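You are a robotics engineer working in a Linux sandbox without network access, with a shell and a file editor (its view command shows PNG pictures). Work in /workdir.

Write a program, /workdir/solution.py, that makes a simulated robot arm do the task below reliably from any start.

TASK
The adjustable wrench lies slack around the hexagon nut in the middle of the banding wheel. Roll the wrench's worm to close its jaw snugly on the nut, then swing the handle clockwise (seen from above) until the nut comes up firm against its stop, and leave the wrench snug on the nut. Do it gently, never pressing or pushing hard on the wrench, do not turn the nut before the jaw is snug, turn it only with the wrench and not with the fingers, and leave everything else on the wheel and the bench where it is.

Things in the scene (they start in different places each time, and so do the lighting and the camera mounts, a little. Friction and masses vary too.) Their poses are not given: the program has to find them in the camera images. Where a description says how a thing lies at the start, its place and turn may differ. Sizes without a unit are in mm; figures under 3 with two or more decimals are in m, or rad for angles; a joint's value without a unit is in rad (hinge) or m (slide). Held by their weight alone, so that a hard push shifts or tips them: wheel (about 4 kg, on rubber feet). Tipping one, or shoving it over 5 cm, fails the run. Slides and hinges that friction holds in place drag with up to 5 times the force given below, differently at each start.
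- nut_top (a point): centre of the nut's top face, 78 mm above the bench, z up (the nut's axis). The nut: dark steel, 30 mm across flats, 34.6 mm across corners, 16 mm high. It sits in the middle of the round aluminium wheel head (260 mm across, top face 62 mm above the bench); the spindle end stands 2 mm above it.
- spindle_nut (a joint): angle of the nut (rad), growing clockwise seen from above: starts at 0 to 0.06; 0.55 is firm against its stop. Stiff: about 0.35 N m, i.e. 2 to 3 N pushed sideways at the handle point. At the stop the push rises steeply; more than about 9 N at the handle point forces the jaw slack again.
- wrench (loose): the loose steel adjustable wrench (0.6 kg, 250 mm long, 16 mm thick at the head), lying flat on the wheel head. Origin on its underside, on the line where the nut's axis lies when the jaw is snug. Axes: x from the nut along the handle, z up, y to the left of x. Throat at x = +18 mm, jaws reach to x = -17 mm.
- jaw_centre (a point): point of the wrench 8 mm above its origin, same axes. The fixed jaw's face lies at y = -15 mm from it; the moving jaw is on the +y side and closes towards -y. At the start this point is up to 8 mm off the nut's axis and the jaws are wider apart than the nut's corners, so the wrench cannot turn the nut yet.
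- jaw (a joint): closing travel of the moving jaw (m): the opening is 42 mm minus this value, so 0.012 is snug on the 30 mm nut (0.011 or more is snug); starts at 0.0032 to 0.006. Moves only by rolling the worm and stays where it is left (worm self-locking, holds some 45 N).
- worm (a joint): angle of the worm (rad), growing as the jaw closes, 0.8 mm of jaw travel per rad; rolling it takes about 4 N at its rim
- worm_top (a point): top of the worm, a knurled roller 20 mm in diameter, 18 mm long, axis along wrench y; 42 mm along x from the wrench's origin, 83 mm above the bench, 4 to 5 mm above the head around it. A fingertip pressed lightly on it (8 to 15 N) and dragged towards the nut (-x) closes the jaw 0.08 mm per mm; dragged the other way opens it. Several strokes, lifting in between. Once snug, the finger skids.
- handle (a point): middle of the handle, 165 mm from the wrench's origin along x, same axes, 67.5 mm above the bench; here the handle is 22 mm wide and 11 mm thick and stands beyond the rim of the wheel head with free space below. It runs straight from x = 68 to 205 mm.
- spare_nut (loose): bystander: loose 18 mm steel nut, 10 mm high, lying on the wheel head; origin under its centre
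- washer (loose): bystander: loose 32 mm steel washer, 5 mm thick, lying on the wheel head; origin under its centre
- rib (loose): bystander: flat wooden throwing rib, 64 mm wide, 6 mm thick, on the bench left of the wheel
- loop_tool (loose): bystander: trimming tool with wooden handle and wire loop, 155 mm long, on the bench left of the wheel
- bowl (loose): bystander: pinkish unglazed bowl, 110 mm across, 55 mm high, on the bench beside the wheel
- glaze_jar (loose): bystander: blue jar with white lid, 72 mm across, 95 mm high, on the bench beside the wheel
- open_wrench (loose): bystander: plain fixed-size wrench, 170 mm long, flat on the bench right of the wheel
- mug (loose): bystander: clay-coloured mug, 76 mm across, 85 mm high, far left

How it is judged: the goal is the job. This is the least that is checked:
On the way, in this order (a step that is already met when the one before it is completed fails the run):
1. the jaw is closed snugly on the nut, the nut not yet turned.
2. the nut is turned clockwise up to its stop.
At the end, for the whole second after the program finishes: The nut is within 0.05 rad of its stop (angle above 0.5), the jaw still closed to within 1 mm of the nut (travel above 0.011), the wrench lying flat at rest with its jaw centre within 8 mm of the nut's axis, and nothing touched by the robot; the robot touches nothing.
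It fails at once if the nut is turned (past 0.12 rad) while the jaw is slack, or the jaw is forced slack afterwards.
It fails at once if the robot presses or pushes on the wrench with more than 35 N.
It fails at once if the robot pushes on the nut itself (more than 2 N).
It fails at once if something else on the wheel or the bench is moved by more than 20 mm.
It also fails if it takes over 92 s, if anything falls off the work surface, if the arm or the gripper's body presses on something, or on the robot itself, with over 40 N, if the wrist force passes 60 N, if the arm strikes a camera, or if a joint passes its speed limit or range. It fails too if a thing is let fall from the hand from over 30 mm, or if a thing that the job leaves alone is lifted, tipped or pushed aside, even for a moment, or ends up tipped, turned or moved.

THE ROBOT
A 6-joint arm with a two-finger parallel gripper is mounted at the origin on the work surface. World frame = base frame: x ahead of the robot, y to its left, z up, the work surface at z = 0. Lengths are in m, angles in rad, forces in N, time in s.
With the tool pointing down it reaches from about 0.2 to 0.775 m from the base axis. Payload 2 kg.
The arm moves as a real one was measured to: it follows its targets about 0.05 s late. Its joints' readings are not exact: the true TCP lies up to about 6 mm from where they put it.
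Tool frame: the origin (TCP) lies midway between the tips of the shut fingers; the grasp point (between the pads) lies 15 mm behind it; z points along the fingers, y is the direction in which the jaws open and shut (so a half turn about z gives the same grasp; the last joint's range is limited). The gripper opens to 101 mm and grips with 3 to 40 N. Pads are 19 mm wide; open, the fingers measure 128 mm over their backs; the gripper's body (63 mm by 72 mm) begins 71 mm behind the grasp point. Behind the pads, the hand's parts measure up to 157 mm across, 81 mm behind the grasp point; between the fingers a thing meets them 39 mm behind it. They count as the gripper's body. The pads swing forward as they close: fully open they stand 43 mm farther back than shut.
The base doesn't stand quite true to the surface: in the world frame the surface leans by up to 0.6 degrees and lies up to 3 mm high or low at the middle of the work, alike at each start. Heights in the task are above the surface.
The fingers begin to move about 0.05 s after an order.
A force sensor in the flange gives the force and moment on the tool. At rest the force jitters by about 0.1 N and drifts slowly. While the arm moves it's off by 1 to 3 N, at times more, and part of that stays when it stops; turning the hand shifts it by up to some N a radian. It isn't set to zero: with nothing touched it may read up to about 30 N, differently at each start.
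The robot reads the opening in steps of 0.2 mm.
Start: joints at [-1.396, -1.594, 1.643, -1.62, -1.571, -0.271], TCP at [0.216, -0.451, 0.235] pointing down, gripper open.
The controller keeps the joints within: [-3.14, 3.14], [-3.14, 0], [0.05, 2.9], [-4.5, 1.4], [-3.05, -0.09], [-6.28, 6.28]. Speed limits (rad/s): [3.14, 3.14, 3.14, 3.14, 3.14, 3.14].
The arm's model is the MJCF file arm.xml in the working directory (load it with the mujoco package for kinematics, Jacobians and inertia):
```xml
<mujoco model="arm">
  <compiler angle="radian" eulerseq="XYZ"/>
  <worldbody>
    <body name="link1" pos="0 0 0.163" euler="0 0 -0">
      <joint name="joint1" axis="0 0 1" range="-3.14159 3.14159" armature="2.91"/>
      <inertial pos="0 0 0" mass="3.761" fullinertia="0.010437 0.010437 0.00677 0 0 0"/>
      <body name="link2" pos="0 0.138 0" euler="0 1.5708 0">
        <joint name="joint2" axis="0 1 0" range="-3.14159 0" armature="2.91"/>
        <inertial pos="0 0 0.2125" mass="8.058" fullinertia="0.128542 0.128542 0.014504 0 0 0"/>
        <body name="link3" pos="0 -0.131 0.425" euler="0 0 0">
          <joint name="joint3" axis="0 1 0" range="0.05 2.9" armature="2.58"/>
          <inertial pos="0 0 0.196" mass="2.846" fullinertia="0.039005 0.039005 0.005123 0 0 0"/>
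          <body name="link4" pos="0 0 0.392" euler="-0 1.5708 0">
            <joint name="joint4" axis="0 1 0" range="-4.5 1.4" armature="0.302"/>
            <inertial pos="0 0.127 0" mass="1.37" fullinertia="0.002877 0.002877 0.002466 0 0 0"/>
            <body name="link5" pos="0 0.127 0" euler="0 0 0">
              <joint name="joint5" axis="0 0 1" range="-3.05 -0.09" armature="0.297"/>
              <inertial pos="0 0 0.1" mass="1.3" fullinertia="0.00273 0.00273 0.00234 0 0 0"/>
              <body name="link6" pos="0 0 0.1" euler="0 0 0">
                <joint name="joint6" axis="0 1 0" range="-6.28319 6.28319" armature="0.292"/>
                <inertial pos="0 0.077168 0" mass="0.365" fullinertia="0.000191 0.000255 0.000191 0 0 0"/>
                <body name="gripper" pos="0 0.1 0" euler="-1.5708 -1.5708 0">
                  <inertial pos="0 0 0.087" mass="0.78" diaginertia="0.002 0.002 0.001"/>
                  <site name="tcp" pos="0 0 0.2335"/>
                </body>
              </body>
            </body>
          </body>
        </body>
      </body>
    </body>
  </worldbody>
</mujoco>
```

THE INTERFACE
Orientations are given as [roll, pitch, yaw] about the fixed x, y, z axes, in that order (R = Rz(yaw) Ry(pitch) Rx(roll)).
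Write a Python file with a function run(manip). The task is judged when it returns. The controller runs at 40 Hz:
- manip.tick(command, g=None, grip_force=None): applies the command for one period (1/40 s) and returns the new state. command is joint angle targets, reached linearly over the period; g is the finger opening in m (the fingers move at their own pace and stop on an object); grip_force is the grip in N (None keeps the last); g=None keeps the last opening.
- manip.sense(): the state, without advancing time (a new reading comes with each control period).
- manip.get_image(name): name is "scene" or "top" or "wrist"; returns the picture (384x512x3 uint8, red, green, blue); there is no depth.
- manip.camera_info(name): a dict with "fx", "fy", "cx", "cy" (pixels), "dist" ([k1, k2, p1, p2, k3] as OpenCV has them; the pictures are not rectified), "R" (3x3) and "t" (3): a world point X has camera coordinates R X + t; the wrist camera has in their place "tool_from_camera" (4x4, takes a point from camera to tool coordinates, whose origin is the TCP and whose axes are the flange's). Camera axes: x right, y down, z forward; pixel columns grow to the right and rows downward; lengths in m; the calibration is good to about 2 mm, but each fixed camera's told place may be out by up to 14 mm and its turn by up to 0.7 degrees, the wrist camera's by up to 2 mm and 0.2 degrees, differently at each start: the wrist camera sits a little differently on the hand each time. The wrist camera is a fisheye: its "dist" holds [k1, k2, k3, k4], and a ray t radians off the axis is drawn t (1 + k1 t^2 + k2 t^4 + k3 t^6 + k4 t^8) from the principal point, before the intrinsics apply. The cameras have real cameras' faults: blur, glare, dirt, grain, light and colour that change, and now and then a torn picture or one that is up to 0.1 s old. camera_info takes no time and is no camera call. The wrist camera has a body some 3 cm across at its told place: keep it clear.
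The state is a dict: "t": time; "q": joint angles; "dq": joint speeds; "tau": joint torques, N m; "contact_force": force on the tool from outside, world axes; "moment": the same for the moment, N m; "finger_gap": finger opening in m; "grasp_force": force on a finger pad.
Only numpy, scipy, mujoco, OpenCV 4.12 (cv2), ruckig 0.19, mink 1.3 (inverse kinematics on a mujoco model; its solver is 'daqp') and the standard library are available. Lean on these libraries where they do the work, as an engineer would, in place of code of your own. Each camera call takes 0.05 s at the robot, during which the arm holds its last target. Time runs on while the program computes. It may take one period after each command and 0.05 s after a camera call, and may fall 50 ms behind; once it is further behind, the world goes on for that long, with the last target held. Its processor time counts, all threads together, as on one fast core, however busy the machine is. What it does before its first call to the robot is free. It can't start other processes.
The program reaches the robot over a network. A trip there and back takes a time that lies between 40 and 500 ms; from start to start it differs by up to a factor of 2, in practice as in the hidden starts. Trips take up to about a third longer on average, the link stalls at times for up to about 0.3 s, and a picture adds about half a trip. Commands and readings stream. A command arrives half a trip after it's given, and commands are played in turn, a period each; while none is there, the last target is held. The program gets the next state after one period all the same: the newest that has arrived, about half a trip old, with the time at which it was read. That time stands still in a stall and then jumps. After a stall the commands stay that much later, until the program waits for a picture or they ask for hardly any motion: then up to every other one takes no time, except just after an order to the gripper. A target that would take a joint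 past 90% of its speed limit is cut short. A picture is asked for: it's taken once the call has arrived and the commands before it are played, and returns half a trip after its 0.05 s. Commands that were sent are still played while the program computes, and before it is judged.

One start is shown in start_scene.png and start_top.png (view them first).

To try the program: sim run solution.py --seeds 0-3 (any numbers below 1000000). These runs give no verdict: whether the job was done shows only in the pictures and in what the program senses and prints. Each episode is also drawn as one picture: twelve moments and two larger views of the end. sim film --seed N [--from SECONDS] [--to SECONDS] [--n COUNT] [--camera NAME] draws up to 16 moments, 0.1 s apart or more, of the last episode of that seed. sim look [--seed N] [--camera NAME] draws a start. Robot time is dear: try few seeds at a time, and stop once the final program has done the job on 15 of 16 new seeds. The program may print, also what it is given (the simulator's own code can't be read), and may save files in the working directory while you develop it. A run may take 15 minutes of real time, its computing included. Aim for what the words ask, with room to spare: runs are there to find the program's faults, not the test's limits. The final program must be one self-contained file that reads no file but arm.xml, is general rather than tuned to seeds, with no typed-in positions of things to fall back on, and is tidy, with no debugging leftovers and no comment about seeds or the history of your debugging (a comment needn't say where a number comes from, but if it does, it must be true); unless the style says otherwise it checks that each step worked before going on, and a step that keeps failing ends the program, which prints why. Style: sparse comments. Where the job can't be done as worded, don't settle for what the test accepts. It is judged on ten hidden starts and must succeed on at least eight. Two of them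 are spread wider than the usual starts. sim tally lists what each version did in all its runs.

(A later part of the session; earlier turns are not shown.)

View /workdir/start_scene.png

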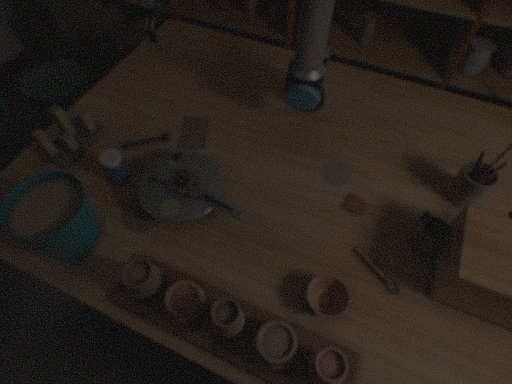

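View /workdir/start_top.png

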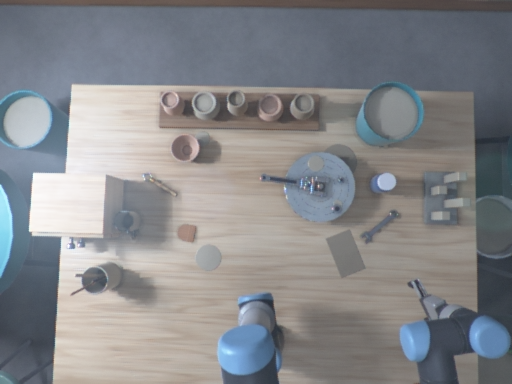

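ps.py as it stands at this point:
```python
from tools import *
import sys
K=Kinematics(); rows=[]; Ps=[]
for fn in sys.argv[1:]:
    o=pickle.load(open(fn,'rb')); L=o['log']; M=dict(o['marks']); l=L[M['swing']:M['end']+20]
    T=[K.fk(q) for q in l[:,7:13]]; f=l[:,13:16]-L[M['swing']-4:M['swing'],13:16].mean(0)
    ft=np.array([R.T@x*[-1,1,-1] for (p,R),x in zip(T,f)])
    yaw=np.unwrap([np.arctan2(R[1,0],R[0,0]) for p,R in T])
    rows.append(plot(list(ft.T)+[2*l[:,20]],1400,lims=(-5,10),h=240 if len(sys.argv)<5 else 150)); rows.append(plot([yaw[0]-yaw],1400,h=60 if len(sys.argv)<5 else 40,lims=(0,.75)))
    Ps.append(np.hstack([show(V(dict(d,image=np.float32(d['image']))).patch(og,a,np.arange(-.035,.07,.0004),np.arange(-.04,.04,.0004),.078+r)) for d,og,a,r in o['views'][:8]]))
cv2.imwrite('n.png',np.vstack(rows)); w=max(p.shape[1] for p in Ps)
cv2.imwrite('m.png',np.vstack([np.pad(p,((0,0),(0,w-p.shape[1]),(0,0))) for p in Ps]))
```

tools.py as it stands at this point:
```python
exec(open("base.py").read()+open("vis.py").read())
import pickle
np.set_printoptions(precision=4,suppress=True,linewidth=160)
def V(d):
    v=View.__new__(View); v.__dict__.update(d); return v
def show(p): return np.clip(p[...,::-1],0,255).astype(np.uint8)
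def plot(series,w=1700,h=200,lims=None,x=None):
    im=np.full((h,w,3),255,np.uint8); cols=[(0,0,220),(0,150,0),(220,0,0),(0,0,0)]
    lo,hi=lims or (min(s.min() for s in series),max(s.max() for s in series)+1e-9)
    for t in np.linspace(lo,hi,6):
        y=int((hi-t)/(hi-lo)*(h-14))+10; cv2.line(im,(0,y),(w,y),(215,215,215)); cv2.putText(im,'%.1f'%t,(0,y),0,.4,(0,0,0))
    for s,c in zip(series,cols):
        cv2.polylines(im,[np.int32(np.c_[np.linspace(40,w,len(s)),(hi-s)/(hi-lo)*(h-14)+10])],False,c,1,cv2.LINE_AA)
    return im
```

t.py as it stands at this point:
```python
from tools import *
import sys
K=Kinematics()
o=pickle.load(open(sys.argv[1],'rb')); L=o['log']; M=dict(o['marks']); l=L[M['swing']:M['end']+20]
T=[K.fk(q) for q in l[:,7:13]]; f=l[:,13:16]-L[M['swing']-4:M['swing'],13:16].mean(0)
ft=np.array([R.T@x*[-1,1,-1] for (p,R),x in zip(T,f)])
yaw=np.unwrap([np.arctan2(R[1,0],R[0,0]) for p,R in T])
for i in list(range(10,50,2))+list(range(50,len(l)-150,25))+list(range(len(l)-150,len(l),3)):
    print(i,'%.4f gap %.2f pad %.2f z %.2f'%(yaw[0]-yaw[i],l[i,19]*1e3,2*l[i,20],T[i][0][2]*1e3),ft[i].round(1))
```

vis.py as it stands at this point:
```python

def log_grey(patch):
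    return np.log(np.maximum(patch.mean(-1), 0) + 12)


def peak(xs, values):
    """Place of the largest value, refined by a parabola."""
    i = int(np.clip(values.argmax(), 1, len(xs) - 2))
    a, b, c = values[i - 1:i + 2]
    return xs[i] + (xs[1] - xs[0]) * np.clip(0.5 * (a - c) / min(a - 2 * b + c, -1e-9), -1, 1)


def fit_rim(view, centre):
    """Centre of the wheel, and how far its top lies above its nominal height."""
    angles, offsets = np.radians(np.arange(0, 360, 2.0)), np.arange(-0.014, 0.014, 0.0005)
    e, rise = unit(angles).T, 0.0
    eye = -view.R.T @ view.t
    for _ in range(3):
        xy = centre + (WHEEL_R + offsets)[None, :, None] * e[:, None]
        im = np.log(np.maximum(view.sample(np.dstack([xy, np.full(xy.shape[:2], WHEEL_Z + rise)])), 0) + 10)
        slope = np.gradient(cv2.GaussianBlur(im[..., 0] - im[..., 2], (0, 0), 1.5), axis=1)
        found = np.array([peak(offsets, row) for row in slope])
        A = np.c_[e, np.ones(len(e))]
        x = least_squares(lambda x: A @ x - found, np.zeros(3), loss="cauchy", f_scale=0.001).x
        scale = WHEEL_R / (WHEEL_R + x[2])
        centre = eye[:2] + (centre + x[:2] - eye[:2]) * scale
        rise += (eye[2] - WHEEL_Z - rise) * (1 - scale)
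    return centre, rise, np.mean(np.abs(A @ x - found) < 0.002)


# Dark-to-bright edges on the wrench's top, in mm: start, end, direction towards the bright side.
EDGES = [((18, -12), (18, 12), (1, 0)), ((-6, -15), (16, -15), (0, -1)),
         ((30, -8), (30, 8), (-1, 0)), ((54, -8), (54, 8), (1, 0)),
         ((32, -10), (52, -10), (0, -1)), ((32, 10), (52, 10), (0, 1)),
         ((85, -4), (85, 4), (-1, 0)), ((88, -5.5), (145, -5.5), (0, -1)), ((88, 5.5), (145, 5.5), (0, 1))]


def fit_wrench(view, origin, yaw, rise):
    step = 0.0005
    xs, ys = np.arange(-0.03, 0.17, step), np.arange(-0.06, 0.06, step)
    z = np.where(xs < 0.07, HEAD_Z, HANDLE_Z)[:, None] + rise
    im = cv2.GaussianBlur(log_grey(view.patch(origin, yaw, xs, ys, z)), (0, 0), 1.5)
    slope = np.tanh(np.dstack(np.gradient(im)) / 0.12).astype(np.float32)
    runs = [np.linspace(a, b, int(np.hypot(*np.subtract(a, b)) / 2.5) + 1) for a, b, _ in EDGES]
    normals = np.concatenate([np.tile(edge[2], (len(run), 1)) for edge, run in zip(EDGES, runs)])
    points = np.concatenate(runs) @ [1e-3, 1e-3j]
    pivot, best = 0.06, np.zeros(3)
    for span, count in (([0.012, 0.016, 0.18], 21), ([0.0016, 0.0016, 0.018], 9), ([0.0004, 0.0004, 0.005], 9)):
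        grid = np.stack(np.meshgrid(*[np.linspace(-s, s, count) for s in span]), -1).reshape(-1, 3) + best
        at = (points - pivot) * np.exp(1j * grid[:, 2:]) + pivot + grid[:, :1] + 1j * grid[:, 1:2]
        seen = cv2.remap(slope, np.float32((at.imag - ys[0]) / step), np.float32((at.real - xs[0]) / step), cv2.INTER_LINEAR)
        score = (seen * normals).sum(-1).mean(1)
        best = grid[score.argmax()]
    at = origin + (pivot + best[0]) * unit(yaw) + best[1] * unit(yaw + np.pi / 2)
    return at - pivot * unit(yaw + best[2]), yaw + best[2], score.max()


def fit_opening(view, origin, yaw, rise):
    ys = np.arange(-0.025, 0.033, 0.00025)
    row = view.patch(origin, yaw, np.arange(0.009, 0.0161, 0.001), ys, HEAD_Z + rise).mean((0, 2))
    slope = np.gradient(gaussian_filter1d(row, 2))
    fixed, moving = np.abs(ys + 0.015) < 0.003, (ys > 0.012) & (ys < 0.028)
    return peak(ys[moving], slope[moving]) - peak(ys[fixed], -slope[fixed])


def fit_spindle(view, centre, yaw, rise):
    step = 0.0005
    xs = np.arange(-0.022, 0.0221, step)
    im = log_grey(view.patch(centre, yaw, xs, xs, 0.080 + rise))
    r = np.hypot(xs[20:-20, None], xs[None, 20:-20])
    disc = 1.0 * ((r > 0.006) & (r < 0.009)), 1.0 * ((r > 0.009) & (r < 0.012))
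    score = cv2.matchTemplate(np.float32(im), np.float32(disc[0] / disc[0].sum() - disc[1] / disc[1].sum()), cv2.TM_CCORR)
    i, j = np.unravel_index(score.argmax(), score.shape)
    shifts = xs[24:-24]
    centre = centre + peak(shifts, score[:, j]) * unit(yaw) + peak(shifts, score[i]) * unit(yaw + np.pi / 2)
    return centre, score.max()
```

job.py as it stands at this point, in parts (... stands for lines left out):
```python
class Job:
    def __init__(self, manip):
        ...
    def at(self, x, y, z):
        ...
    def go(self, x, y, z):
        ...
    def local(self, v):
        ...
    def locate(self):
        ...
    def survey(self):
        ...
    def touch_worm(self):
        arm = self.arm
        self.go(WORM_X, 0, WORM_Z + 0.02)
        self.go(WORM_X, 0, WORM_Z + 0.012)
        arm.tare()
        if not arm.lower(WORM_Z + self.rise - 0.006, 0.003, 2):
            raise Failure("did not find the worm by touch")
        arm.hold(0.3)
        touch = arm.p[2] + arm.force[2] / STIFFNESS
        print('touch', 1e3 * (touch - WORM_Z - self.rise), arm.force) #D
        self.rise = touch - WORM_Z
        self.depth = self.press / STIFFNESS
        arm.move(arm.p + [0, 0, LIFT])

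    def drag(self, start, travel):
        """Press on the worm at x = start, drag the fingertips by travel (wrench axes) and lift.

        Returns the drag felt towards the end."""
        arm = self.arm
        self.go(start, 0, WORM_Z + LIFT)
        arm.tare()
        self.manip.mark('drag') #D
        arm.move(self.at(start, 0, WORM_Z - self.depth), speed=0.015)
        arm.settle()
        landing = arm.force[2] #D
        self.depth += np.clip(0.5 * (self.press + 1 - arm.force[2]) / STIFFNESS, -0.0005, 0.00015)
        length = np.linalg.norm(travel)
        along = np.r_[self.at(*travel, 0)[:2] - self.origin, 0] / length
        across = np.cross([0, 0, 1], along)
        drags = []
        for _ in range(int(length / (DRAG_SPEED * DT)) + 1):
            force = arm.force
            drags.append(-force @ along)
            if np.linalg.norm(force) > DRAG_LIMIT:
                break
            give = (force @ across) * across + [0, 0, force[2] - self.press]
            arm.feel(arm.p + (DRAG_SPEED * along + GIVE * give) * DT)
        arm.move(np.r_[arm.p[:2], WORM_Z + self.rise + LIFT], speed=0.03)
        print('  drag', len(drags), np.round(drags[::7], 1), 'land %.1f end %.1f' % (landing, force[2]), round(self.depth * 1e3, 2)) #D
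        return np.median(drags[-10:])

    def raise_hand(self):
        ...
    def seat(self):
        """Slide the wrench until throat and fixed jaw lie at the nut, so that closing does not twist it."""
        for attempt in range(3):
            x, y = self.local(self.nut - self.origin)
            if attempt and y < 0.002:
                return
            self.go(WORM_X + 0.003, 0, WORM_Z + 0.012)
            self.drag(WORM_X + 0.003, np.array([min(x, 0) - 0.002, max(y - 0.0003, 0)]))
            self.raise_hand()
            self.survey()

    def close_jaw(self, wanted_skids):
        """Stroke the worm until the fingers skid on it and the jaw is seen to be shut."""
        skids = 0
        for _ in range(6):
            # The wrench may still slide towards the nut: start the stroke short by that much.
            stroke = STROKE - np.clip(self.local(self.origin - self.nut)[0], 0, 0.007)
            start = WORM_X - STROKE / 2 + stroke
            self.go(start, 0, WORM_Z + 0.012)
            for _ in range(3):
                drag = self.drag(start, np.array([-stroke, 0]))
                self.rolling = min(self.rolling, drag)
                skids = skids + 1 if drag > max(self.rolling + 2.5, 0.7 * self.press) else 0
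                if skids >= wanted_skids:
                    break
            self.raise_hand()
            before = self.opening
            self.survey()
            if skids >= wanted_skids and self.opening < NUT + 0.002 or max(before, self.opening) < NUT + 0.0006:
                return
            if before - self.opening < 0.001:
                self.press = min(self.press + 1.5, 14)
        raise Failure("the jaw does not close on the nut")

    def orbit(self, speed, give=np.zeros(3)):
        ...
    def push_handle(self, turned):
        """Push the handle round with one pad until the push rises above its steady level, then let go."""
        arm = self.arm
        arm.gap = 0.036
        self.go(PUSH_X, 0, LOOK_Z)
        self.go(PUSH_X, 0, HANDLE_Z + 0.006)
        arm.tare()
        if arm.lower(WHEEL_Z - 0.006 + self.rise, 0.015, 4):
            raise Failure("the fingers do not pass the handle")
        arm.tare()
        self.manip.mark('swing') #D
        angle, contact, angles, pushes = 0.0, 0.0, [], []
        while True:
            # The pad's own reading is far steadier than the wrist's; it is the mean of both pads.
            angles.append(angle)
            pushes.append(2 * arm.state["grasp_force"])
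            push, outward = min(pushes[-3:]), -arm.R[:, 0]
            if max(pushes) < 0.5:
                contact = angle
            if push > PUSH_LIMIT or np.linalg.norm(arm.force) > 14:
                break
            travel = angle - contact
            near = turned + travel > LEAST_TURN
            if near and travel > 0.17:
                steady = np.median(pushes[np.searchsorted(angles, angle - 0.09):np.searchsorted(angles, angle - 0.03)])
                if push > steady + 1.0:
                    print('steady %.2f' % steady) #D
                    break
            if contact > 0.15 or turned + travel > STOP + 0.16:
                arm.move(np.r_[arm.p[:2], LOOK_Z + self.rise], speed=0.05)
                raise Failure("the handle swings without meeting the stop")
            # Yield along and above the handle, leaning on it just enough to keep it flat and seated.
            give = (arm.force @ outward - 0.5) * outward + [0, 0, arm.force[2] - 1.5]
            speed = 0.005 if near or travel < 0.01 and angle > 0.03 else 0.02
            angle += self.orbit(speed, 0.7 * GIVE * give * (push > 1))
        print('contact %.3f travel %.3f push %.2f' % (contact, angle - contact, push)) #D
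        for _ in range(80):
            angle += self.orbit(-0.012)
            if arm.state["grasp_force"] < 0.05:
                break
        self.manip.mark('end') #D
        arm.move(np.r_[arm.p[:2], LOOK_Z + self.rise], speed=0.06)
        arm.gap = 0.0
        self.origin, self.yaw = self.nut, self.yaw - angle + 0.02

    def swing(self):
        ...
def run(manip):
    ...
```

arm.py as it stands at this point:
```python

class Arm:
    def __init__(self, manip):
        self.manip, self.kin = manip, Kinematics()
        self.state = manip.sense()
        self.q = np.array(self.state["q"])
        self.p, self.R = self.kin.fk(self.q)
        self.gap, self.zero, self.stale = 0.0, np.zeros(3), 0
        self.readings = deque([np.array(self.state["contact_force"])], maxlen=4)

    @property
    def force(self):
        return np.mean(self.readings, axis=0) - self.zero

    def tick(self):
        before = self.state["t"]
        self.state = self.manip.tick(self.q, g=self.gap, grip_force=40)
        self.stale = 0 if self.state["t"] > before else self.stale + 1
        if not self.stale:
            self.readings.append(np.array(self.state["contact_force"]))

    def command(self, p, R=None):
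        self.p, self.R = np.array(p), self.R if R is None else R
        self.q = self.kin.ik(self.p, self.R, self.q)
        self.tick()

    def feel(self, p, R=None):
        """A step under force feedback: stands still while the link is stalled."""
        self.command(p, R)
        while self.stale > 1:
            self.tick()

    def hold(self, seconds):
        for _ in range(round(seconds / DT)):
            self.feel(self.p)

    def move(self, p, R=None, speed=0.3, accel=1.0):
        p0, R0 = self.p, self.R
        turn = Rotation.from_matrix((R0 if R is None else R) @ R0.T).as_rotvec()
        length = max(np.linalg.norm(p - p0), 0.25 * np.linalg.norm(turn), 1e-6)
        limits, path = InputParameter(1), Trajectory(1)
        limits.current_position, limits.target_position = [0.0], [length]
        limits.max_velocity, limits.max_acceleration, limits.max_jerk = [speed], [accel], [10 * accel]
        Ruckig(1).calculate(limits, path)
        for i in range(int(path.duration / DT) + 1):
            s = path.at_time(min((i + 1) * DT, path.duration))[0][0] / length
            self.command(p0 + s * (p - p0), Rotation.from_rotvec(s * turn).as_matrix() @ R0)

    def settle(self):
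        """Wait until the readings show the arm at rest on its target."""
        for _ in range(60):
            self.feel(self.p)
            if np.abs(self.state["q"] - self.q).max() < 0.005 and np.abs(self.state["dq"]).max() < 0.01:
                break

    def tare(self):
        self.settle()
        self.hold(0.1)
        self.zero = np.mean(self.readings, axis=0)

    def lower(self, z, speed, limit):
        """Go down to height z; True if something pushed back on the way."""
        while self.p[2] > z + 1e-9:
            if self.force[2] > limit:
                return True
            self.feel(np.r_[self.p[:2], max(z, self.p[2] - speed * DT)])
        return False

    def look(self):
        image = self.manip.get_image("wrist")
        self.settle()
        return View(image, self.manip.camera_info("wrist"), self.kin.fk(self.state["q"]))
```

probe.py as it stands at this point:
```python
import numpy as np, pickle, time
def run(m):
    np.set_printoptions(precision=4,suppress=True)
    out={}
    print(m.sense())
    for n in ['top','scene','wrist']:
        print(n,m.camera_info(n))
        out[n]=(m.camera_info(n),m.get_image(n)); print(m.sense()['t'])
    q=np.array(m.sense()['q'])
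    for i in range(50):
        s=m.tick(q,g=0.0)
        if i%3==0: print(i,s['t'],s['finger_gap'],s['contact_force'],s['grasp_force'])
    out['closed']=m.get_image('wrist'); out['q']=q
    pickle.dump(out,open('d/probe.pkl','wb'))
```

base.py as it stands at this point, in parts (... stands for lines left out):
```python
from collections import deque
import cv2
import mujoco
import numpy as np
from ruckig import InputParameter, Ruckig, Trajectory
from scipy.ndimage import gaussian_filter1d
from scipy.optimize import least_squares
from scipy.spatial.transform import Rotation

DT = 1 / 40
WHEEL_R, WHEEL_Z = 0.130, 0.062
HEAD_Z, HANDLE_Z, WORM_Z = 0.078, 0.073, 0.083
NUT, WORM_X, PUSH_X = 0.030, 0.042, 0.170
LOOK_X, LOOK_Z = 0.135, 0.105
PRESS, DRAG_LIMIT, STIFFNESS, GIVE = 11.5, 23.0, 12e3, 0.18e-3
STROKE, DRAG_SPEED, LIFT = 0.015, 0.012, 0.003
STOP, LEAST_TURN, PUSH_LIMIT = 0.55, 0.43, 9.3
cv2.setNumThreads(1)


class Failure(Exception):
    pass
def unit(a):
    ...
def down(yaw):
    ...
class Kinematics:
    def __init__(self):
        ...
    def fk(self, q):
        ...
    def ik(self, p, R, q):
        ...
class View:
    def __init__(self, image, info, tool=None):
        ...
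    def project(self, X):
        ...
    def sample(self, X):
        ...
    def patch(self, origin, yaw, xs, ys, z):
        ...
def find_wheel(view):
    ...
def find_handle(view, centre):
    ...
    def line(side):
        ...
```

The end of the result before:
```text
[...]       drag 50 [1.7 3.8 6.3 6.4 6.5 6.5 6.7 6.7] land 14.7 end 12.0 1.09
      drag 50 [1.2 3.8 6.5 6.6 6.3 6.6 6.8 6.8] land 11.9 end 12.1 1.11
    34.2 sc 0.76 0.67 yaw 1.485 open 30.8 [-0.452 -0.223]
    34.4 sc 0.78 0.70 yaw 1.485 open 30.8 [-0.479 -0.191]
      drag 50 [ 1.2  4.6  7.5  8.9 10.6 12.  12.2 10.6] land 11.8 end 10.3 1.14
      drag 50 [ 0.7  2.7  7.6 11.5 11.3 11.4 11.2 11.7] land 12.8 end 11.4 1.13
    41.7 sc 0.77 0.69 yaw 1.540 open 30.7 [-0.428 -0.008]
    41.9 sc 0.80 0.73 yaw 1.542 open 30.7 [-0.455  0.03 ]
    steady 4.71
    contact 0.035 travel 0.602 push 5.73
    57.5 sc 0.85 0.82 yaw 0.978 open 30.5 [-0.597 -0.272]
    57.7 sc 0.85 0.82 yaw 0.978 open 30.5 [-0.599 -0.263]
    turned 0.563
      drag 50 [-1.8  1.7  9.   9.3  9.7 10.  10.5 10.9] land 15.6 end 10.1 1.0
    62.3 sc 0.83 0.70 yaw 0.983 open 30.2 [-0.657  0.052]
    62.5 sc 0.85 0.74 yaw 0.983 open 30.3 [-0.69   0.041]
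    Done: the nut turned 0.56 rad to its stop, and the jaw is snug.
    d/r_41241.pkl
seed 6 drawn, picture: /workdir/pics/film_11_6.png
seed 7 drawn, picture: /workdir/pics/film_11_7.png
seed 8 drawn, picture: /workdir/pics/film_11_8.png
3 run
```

```bash
cd /workdir; python ps.py d/r_48992.pkl d/r_50935.pkl d/r_41241.pkl
```

View /workdir/n.png

View /workdir/m.png

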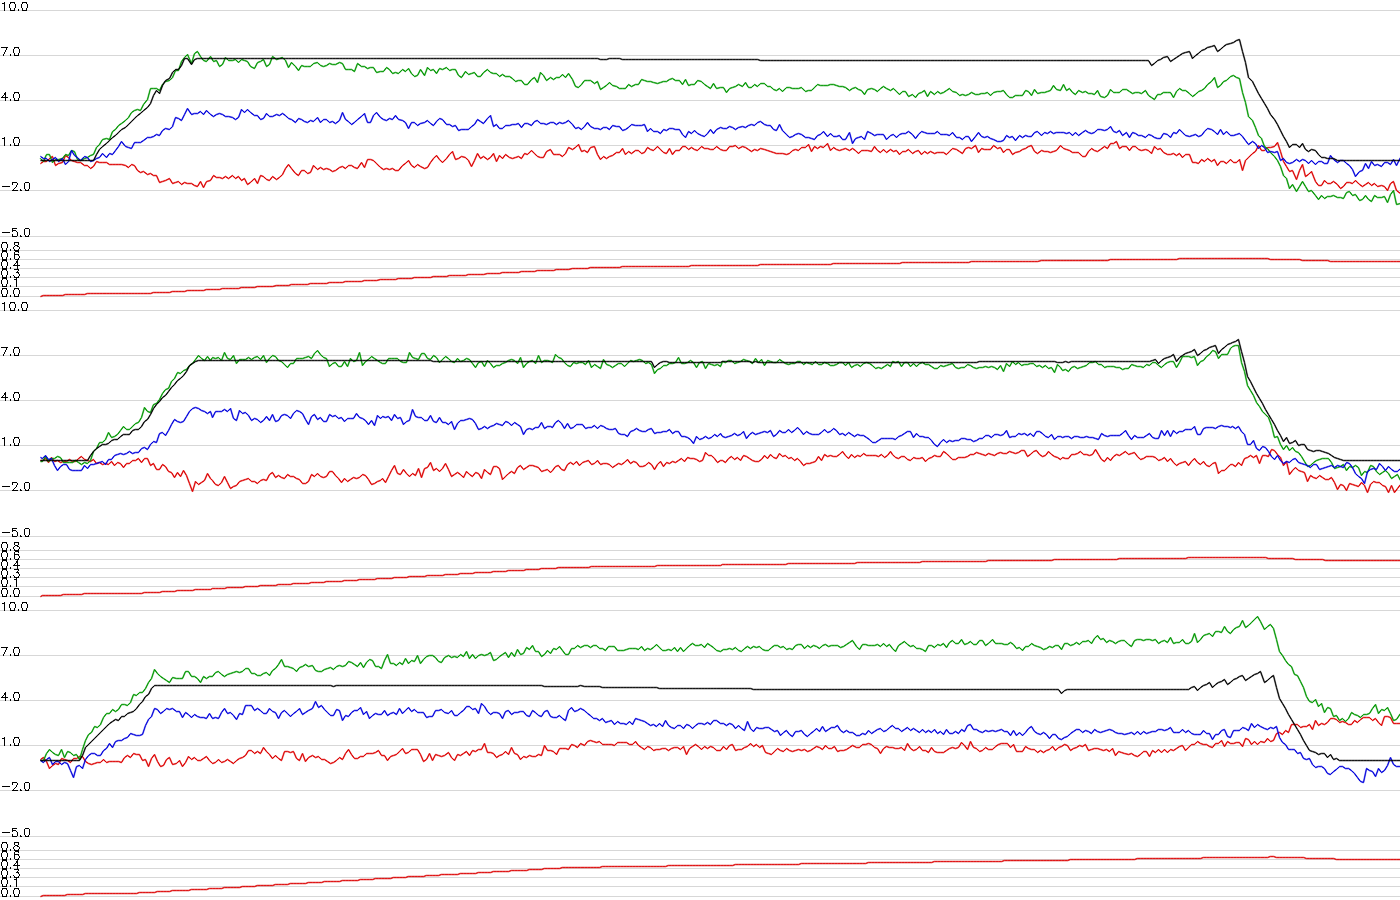

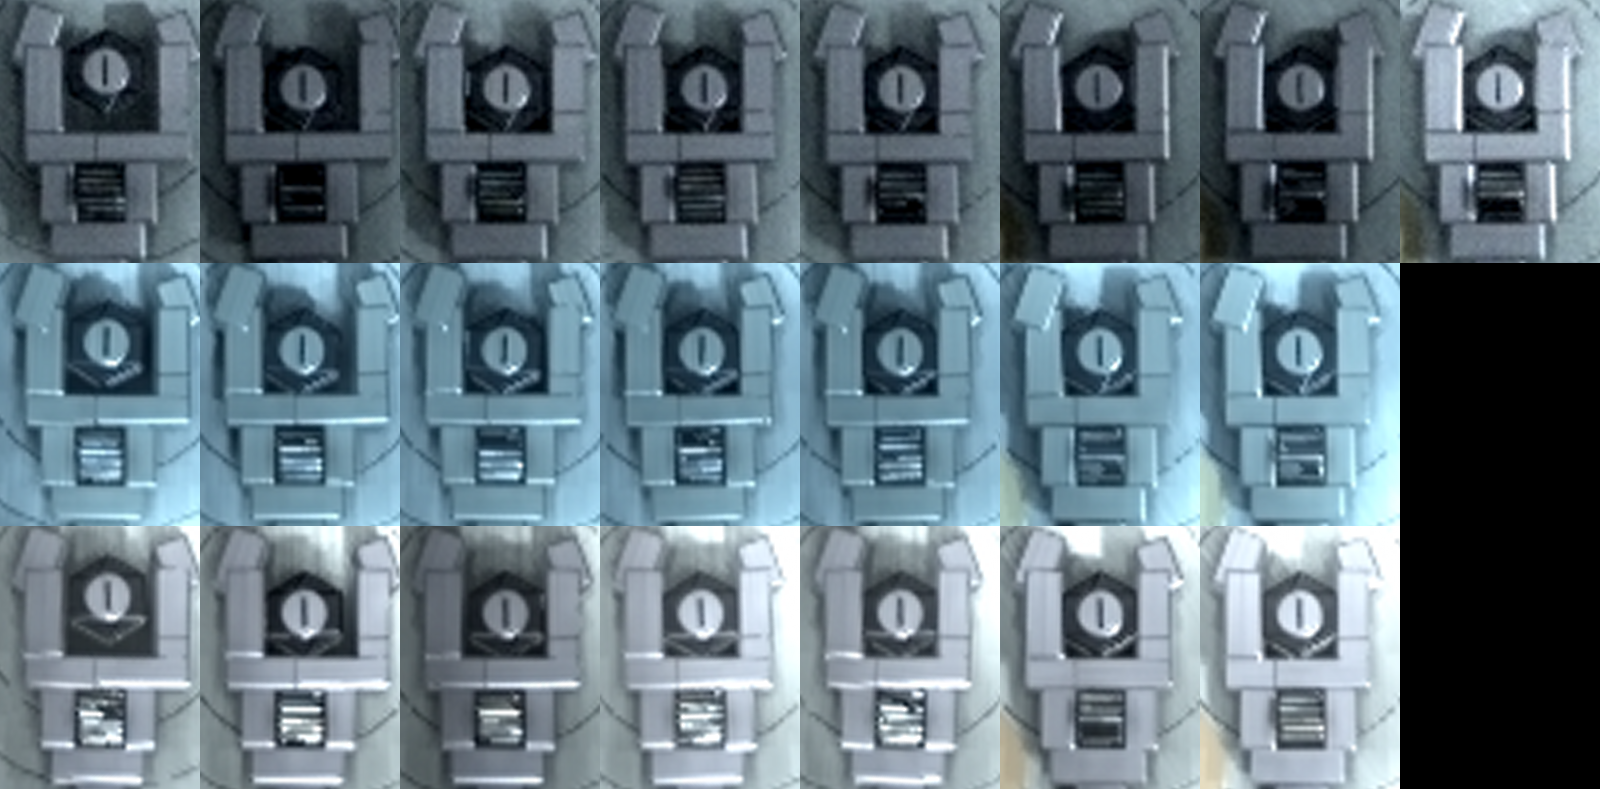

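```bash
cd /workdir; python - <<'E'
s=open('vis.py').read()
a=s.index("def fit_opening"); b=s.index("def fit_spindle")
s=s[:a]+'''def fit_opening(view, origin, yaw, rise):
    """Width of the dark gap between the jaws, just in front of the throat."""
    ys = np.arange(-0.025, 0.033, 0.00025)
    row = np.median(view.patch(origin, yaw, np.arange(0.008, 0.0161, 0.001), ys, HEAD_Z + rise).mean(-1), axis=0)
    steel = np.median(view.patch(origin, yaw, np.arange(0.021, 0.027, 0.001), ys, HEAD_Z + rise).mean(-1))
    slope = np.gradient(gaussian_filter1d(np.minimum(row, steel), 3))
    fixed, moving = np.abs(ys + 0.015) < 0.003, (ys > 0.012) & (ys < 0.026)
    return peak(ys[moving], slope[moving]) - peak(ys[fixed], -slope[fixed])


'''+s[b:]
open('vis.py','w').write(s)
E
cat > t.py <<'E'
from tools import *
import glob,sys
rows=[]
for fn in sys.argv[1:]:
    o=pickle.load(open(fn,'rb')); vs=[(V(dict(d,image=np.float32(d['image']))),og,a,r) for d,og,a,r in o['views']]
    print(fn,np.round([1e3*fit_opening(*v) for v in vs],1))
    r=vs[-1][3]; a0=vs[0][2]; sl=[]
    cs=[fit_spindle(v,og,a,r)[0] for v,og,a,_ in vs]
    for (v,og,a,_),c in zip(vs,cs):
        p=v.patch(c,a,np.arange(-.005,.0051,.0005),np.arange(-.003,.0031,.0001),.08+r).mean(-1)
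        y=[peak(np.arange(-.003,.0031,.0001),-gaussian_filter1d(x,5)) for x in p]
        sl.append(a+np.polyfit(np.arange(-.005,.0051,.0005),y,1)[0])
    print('  slot',np.round(sl,2),'\n  yaw ',np.round([v[2] for v in vs],2),'nut moved',1e3*(cs[-1]-cs[1]))
    g=np.arange(-.14,.14,.0007)
    A,B=[vs[i][0].patch(cs[i],a0,g,g,.064+r).mean(-1) for i in (1,-1)]
    A*=120/np.median(A);B*=120/np.median(B)
    rows.append(np.clip(np.dstack([A,A,B]),0,255).astype(np.uint8))
cv2.imwrite('m.png',np.hstack(rows[-4:]))
E
python t.py d/r_42915.pkl d/r_70535.pkl d/r_89808.pkl d/r_36311.pkl d/r_48992.pkl d/r_50935.pkl d/r_41241.pkl
```

View /workdir/m.png

```text
d/r_42915.pkl [36.4 36.1 34.6 34.  30.8 29.9 30.  28.8 30.1]
  slot [1.22 1.17 1.19 1.18 1.21 1.15 1.2  1.19 1.18] 
  yaw  [1.14 1.14 1.14 1.14 1.12 1.17 1.17 1.17 1.17] nut moved [-0.0673  0.217 ]
d/r_70535.pkl [39.3 38.5 35.4 31.7 30.3 29.7 29.9 29.6 29.8]
  slot [1.41 1.41 1.43 1.43 1.41 1.42 1.41 1.41 1.41] 
  yaw  [1.42 1.4  1.41 1.4  1.42 1.42 1.42 1.42 1.42] nut moved [0.0642 0.0927]
d/r_89808.pkl [39.  37.9 34.2 28.9 30.3 30. ]
  slot [1.23 1.21 1.23 1.19 1.25 1.08] 
  yaw  [1.24 1.23 1.24 1.19 1.22 1.09] nut moved [ 0.0034 -0.2466]
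d/r_36311.pkl [34.2 35.7 31.  28.  28.4]
  slot [1.4  1.39 1.38 1.37 0.84] 
  yaw  [1.3  1.3  1.3  1.34 0.8 ] nut moved [-0.6295  0.2246]
d/r_48992.pkl [38.6 39.1 35.1 31.7 29.5 29.  29.  29.2]
  slot [1.12 1.13 1.12 1.12 1.11 0.59 0.62 0.59] 
  yaw  [1.12 1.12 1.13 1.11 1.1  0.57 0.59 0.58] nut moved [-0.1171  0.1852]
d/r_50935.pkl [38.2 38.3 34.3 31.3 30.1 29.7 29.8]
  slot [1.27 1.3  1.27 1.25 1.23 0.75 0.75] 
  yaw  [1.32 1.32 1.32 1.29 1.28 0.73 0.74] nut moved [-0.4026 -0.6388]
d/r_41241.pkl [37.8 37.8 34.8 30.6 30.5 30.3 29.9]
  slot [1.55 1.54 1.55 1.54 1.57 1.01 1.  ] 
  yaw  [1.52 1.52 1.52 1.49 1.54 0.98 0.98] nut moved [ 0.1452 -0.3979]
```

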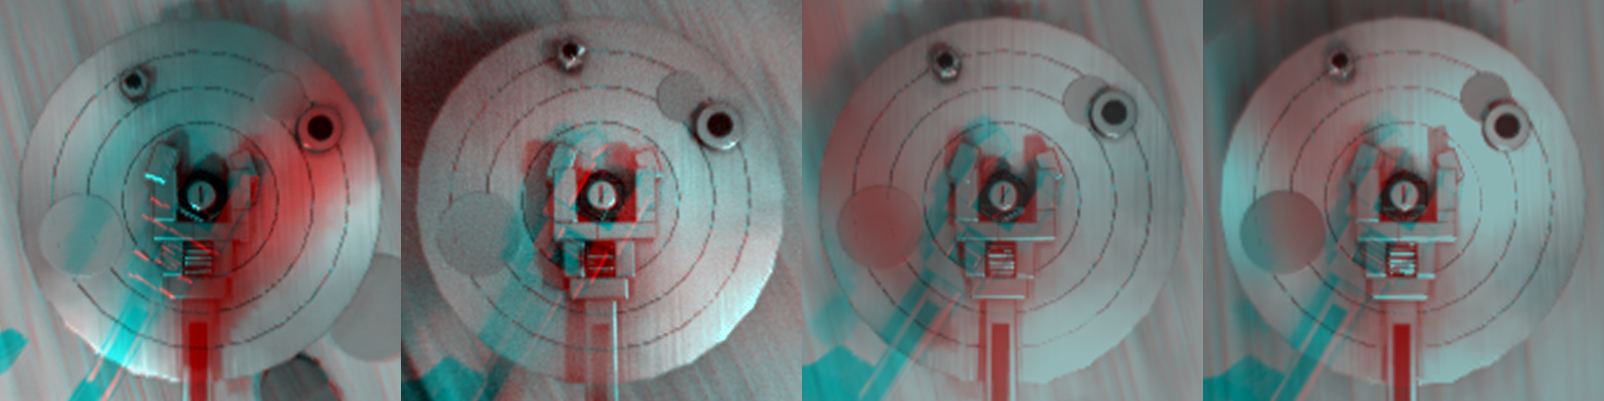

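```bash
cd /workdir; python - <<'E'
s=open('job.py').read()
s=s.replace('''        self.depth = self.press / STIFFNESS
''','''        self.depth = self.press / STIFFNESS
        # The arm gives unevenly: a straight push down also shoves sideways unless it slants with that force.
        self.slant = np.r_[np.clip(arm.force[:2] / max(arm.force[2], 2), -0.5, 0.5), -1]
''')
s=s.replace('''        self.go(start, 0, WORM_Z + LIFT)
        arm.tare()
''','''        landing = self.at(start, 0, WORM_Z - self.depth)
        arm.move(landing - (LIFT + self.depth) * self.slant)
        arm.tare()
''').replace("arm.move(self.at(start, 0, WORM_Z - self.depth), speed=0.015)","arm.move(landing, speed=0.015)")
s=s.replace("landing = arm.force[2] #D","ld = np.round(np.r_[self.local(arm.force), arm.force[2]], 1) #D").replace("'land %.1f end %.1f' % (landing, force[2])","'land %s end %.1f' % (ld, force[2])")
s=s.replace("self.press + 1 - arm.force[2]","self.press + 0.5 - arm.force[2]")
a=s.index("        for attempt in range(3):"); b=s.index("    def close_jaw")
s=s[:a]+'''        for tolerance in (0.002, 0.003, 0.004):
            x, y = self.local(self.nut - self.origin)
            self.go(WORM_X + 0.003, 0, WORM_Z + 0.012)
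            self.drag(WORM_X + 0.003, np.array([min(x, 0) - 0.002, max(y - 0.0003, 0)]))
            self.raise_hand()
            self.survey()
            if self.local(self.nut - self.origin)[1] < tolerance:
                return
        raise Failure("the wrench does not slide up to the nut")

'''+s[b:]
s=s.replace("np.linalg.norm(arm.force) > 14","np.linalg.norm(arm.force) > 16")
open('job.py','w').write(s)
s=open('arm.py').read()
a=s.index("        for _ in range(60):"); b=s.index("    def tare")
s=s[:a]+'''        calm = 0
        for _ in range(60):
            self.feel(self.p)
            resting = np.abs(self.state["q"] - self.q).max() < 0.005 and np.abs(self.state["dq"]).max() < 0.01
            calm = calm + (not self.stale) if resting else 0
            if calm == 3:
                break

'''+s[b:]
s=s.replace("        self.hold(0.1)\n        self.zero","        self.hold(0.05)\n        self.zero")
open('arm.py','w').write(s)
E
sed -i 's/LIFT = 0.015, 0.012, 0.003/LIFT = 0.015, 0.014, 0.003/' base.py
cat base.py vis.py arm.py job.py dbg.py > x.py; sim run x.py --seeds 9-11
for s in $(seq 20 49); do sim look --seed $s --camera top; done | awk '{print $2}' > looks.txt
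cat > t.py <<'E'
from tools import *
o=pickle.load(open('d/probe.pkl','rb'));P=[]
for f in open('looks.txt').read().split():
    v=View(cv2.imread(f)[:,:,::-1],o['top'][0]); c,s=find_wheel(v); a,t=find_handle(v,c); print(c,'%.2f %.0f %.2f'%(s,np.degrees(a),t))
    P.append(show(v.patch(c,a,np.arange(-.2,.35,.002),np.arange(-.25,.15,.0022),.07)))
cv2.imwrite('m.png',np.vstack([np.hstack(P[i:i+10]) for i in (0,10,20)]))
E
python t.py
```

View /workdir/m.png

```text
seed 9: ran (61.68 s, 0.5 s of it while the program computed)
  peaks (forces smoothed over 0.04 s; joint_speed as a share of its limit): {'wrist_N': 21.21, 'joint_speed': 0.3}
  printed:
    rim [ 0.563 -0.151] -0.004731681473716751 0.9 0.7539816
    4.5 sc 0.61 0.60 yaw 1.484 open 37.8 [ 5.185 -2.   ]
    4.8 sc 0.62 0.61 yaw 1.484 open 37.9 [ 5.221 -2.041]
    touch 1.3712211363918516 [-1.417  0.459  4.755]
      drag 22 [-0.   2.7  3.   3.2] land [0.5 1.9 9.7] end 9.2 1.05
    13.8 sc 0.66 0.63 yaw 1.485 open 35.2 [-0.603 -1.181]
    14.1 sc 0.72 0.79 yaw 1.485 open 35.1 [-0.548 -1.161]
      drag 43 [1.  4.9 5.7 5.6 5.7 5.6 5.6] land [ 1.   2.1 10.6] end 11.0 1.11
      drag 43 [1.1 5.  5.7 5.7 6.  5.7 5.6] land [ 1.1  2.2 11.1] end 11.1 1.15
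      drag 43 [0.7 4.7 5.5 5.5 5.7 5.7 5.8] land [ 0.7  2.4 11.5] end 11.1 1.17
    23.4 sc 0.60 0.64 yaw 1.485 open 33.8 [-0.743 -1.227]
    23.7 sc 0.60 0.64 yaw 1.485 open 32.9 [-0.245 -1.221]
      drag 43 [1.1 3.9 5.3 5.7 5.7 5.7 5.9] land [ 1.1  2.2 11.6] end 11.3 1.18
      drag 43 [1.1 4.7 5.6 6.  5.8 5.9 5.8] land [ 1.1  1.9 11.5] end 11.2 1.2
      drag 43 [1.4 4.9 5.6 6.  6.4 6.5 6.9] land [ 1.4  2.5 11.8] end 11.6 1.21
    33.1 sc 0.61 0.65 yaw 1.476 open 30.3 [-0.577 -0.458]
    33.4 sc 0.61 0.64 yaw 1.476 open 30.4 [-0.606 -0.437]
      drag 43 [ 0.7  4.8  5.9  6.   6.3  8.  12.1] land [ 0.7  2.3 11.9] end 12.9 1.22
      drag 43 [ 1.1  6.3 15.6 12.5 12.9 12.8 12.9] land [ 1.1  2.3 11.7] end 11.3 1.23
    40.5 sc 0.61 0.63 yaw 1.468 open 30.0 [-0.74  0.05]
    40.7 sc 0.58 0.57 yaw 1.468 open 30.1 [-1.07   0.133]
    steady 3.84
    contact 0.043 travel 0.575 push 4.88
    55.3 sc 0.72 0.75 yaw 0.909 open 29.9 [-0.534  0.017]
    55.5 sc 0.72 0.76 yaw 0.910 open 30.0 [-0.542 -0.071]
    turned 0.559
      drag 43 [-0.5  4.6 10.8 10.9 11.5 11.5 11.7] land [-0.5  2.5 14.2] end 10.2 1.14
    60.1 sc 0.69 0.75 yaw 0.909 open 30.4 [-0.73  -0.067]
    60.3 sc 0.69 0.74 yaw 0.909 open 30.3 [-0.75  -0.063]
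    Done: the nut turned 0.56 rad to its stop, and the jaw is snug.
    d/r_65299.pkl
seed 10: ran (60.91 s, 0.67 s of it while the program computed)
  peaks (forces smoothed over 0.04 s; joint_speed as a share of its limit): {'wrist_N': 15.99, 'joint_speed': 0.36}
  printed:
    rim [ 0.525 -0.076] -0.007004864387752877 0.8777777777777778 0.70851624
    4.6 sc 0.92 0.97 yaw 1.062 open 37.3 [ 4.447 -3.163]
    4.8 sc 0.92 0.97 yaw 1.061 open 37.4 [ 4.454 -3.086]
    touch 3.398464378998079 [-1.954 -0.054  4.782]
      drag 21 [-0.5  2.2  2.4] land [ 0.2  1.5 10.1] end 8.0 1.04
    13.2 sc 0.94 0.95 yaw 1.056 open 36.5 [-0.553 -0.553]
    13.5 sc 0.96 1.20 yaw 1.057 open 36.8 [-0.879 -0.584]
      drag 43 [0.5 4.6 5.4 5.3 5.2 5.4 5.5] land [0.5 1.1 8.7] end 10.7 1.17
      drag 43 [0.8 5.1 5.7 5.7 5.8 5.6 5.7] land [ 0.8  1.4 10. ] end 10.7 1.25
      drag 43 [0.8 5.2 6.2 5.9 5.8 5.9 6.1] land [ 0.8  1.6 11. ] end 11.3 1.3
    22.9 sc 0.94 0.96 yaw 1.057 open 32.6 [-0.725 -0.641]
    23.2 sc 0.93 0.96 yaw 1.057 open 32.7 [-0.741 -0.649]
      drag 43 [0.9 5.  5.6 5.6 5.7 5.4 5.6] land [ 0.9  1.8 11.1] end 11.0 1.33
      drag 43 [1.1 5.3 6.  6.4 6.4 6.4 6.5] land [ 1.1  1.5 11.5] end 11.3 1.35
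      drag 43 [ 1.   5.3  6.6  6.9 10.3 11.1 11.3] land [ 1.   1.7 11.7] end 10.4 1.37
    32.6 sc 0.93 0.95 yaw 1.037 open 30.4 [-1.105  0.205]
    33.0 sc 0.93 0.96 yaw 1.037 open 30.4 [-1.134  0.197]
      drag 43 [ 0.8  6.  10.4 10.8 11.1 11.2 12. ] land [ 0.8  1.7 11.4] end 10.5 1.39
    37.7 sc 0.94 0.98 yaw 1.037 open 30.8 [-1.033  0.25 ]
    37.9 sc 0.94 0.98 yaw 1.037 open 30.8 [-1.037  0.255]
    steady 6.26
    contact 0.033 travel 0.621 push 7.33
    54.5 sc 0.82 0.77 yaw 0.476 open 29.7 [-0.657  0.584]
    54.7 sc 0.84 0.80 yaw 0.476 open 29.7 [-0.658  0.594]
    turned 0.561
      drag 43 [ 0.   5.7  9.5  9.7 10.2 10.4 10.7] land [ 0.   1.6 12.1] end 9.7 1.39
    59.3 sc 0.86 0.82 yaw 0.487 open 29.5 [-0.754 -0.058]
    59.5 sc 0.86 0.81 yaw 0.487 open 29.6 [-0.765 -0.064]
    Done: the nut turned 0.55 rad to its stop, and the jaw is snug.
    d/r_21421.pkl
seed 11: ran (61.59 s, 0.54 s of it while the program computed)
  peaks (forces smoothed over 0.04 s; joint_speed as a share of its limit): {'wrist_N': 15.4, 'joint_speed': 0.38}
  printed:
    rim [0.414 0.059] -0.007129032171728318 0.8888888888888888 0.6560209
    4.8 sc 0.78 1.16 yaw 1.218 open 36.3 [ 2.45  -1.364]
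    5.0 sc 0.70 0.92 yaw 1.216 open 36.1 [ 2.407 -1.316]
    touch 2.1568628613778795 [-2.149  0.091  6.082]
      drag 13 [-1.3  3. ] land [-0.7  2.4 11.6] end 7.9 0.98
    13.6 sc 0.78 1.01 yaw 1.217 open 34.9 [-0.916 -0.909]
    13.9 sc 0.85 1.30 yaw 1.217 open 34.9 [-0.917 -0.927]
      drag 43 [-0.2  4.3  5.6  5.7  5.5  5.7  5.6] land [-0.2  1.7 10. ] end 10.6 1.06
      drag 43 [-0.3  4.4  5.7  5.7  5.9  6.   5.8] land [-0.3  2.  11.3] end 10.7 1.09
      drag 43 [0.1 4.7 6.  5.8 5.9 6.3 5.9] land [ 0.1  2.1 11.2] end 10.7 1.12
    23.2 sc 0.82 1.11 yaw 1.226 open 33.6 [-0.441 -1.737]
    23.5 sc 0.81 1.10 yaw 1.226 open 33.5 [-0.396 -1.747]
      drag 43 [-0.5  4.5  6.1  6.1  6.   5.9  5.5] land [-0.5  1.2 10.6] end 10.9 1.18
      drag 43 [-0.8  4.3  6.1  5.7  5.8  6.1  6.3] land [-0.8  1.6 11.2] end 10.9 1.21
      drag 43 [-0.2  4.9  6.8  6.9  6.8  6.8  7. ] land [-0.2  2.4 11.8] end 11.8 1.22
    32.9 sc 0.84 1.07 yaw 1.203 open 29.7 [-0.734 -0.145]
    33.2 sc 0.84 1.07 yaw 1.203 open 29.8 [-0.714 -0.214]
      drag 43 [-0.5  4.9  7.2  9.3 11.4 10.8 10.9] land [-0.5  2.  12.7] end 10.1 1.19
      drag 43 [-0.   5.3 11.3 11.  11.4 11.8 12.3] land [-0.   2.3 12.1] end 10.5 1.19
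    40.2 sc 0.76 0.94 yaw 1.203 open 28.2 [-0.777  0.282]
    40.4 sc 0.82 1.10 yaw 1.203 open 28.2 [-0.799  0.355]
    steady 6.45
    contact 0.043 travel 0.567 push 7.54
    55.2 sc 0.85 1.00 yaw 0.691 open 30.0 [-0.734 -0.088]
    55.4 sc 0.82 0.92 yaw 0.691 open 30.0 [-0.725 -0.16 ]
    turned 0.512
      drag 43 [-1.4  4.6  9.6 10.1 10.4 10.9 11. ] land [-1.4  1.7 13.1] end 9.5 1.14
    60.0 sc 0.83 0.95 yaw 0.697 open 30.1 [-0.796  0.053]
    60.2 sc 0.85 1.02 yaw 0.697 open 30.1 [-0.808  0.029]
    Done: the nut turned 0.51 rad to its stop, and the jaw is snug.
    d/r_36502.pkl
seed 9 drawn, picture: /workdir/pics/film_14_9.png
seed 10 drawn, picture: /workdir/pics/film_14_10.png
seed 11 drawn, picture: /workdir/pics/film_14_11.png
3 run
[ 0.624 -0.088] 0.74 75 0.43
[ 0.56  -0.128] 0.74 49 0.43
[ 0.504 -0.176] 0.74 84 0.41
[ 0.512 -0.112] 0.74 45 0.46
[ 0.552 -0.044] 0.79 65 0.44
[ 0.62  -0.124] 0.68 71 0.44
[ 0.564 -0.156] 0.76 86 0.42
[ 0.46  -0.168] 0.74 48 0.39
[0.428 0.052] 0.77 70 0.47
[0.512 0.036] 0.74 66 0.42
[0.604 0.02 ] 0.75 98 0.34
[ 0.456 -0.124] 0.65 63 0.44
[0.52 0.08] 0.75 81 0.26
[ 0.42  -0.144] 0.75 47 0.43
[ 0.624 -0.176] 0.73 83 0.46
[ 0.584 -0.132] 0.74 93 0.44
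[0.488 0.012] 0.76 78 0.45
[0.592 0.02 ] 0.71 84 0.45
[ 0.524 -0.016] 0.75 55 0.42
[ 0.564 -0.092] 0.68 65 0.27
[ 0.548 -0.112] 0.75 41 0.38
[ 0.536 -0.02 ] 0.75 98 0.36
[ 0.58  -0.128] 0.75 75 0.46
[ 0.468 -0.216] 0.76 78 0.46
[ 0.54 -0.1 ] 0.78 99 0.43
[ 0.6 -0.1] 0.69 88 0.43
[ 0.56  -0.172] 0.76 81 0.45
[ 0.58  -0.028] 0.76 65 0.40
[ 0.492 -0.016] 0.77 84 0.42
[ 0.484 -0.124] 0.77 84 0.45
```

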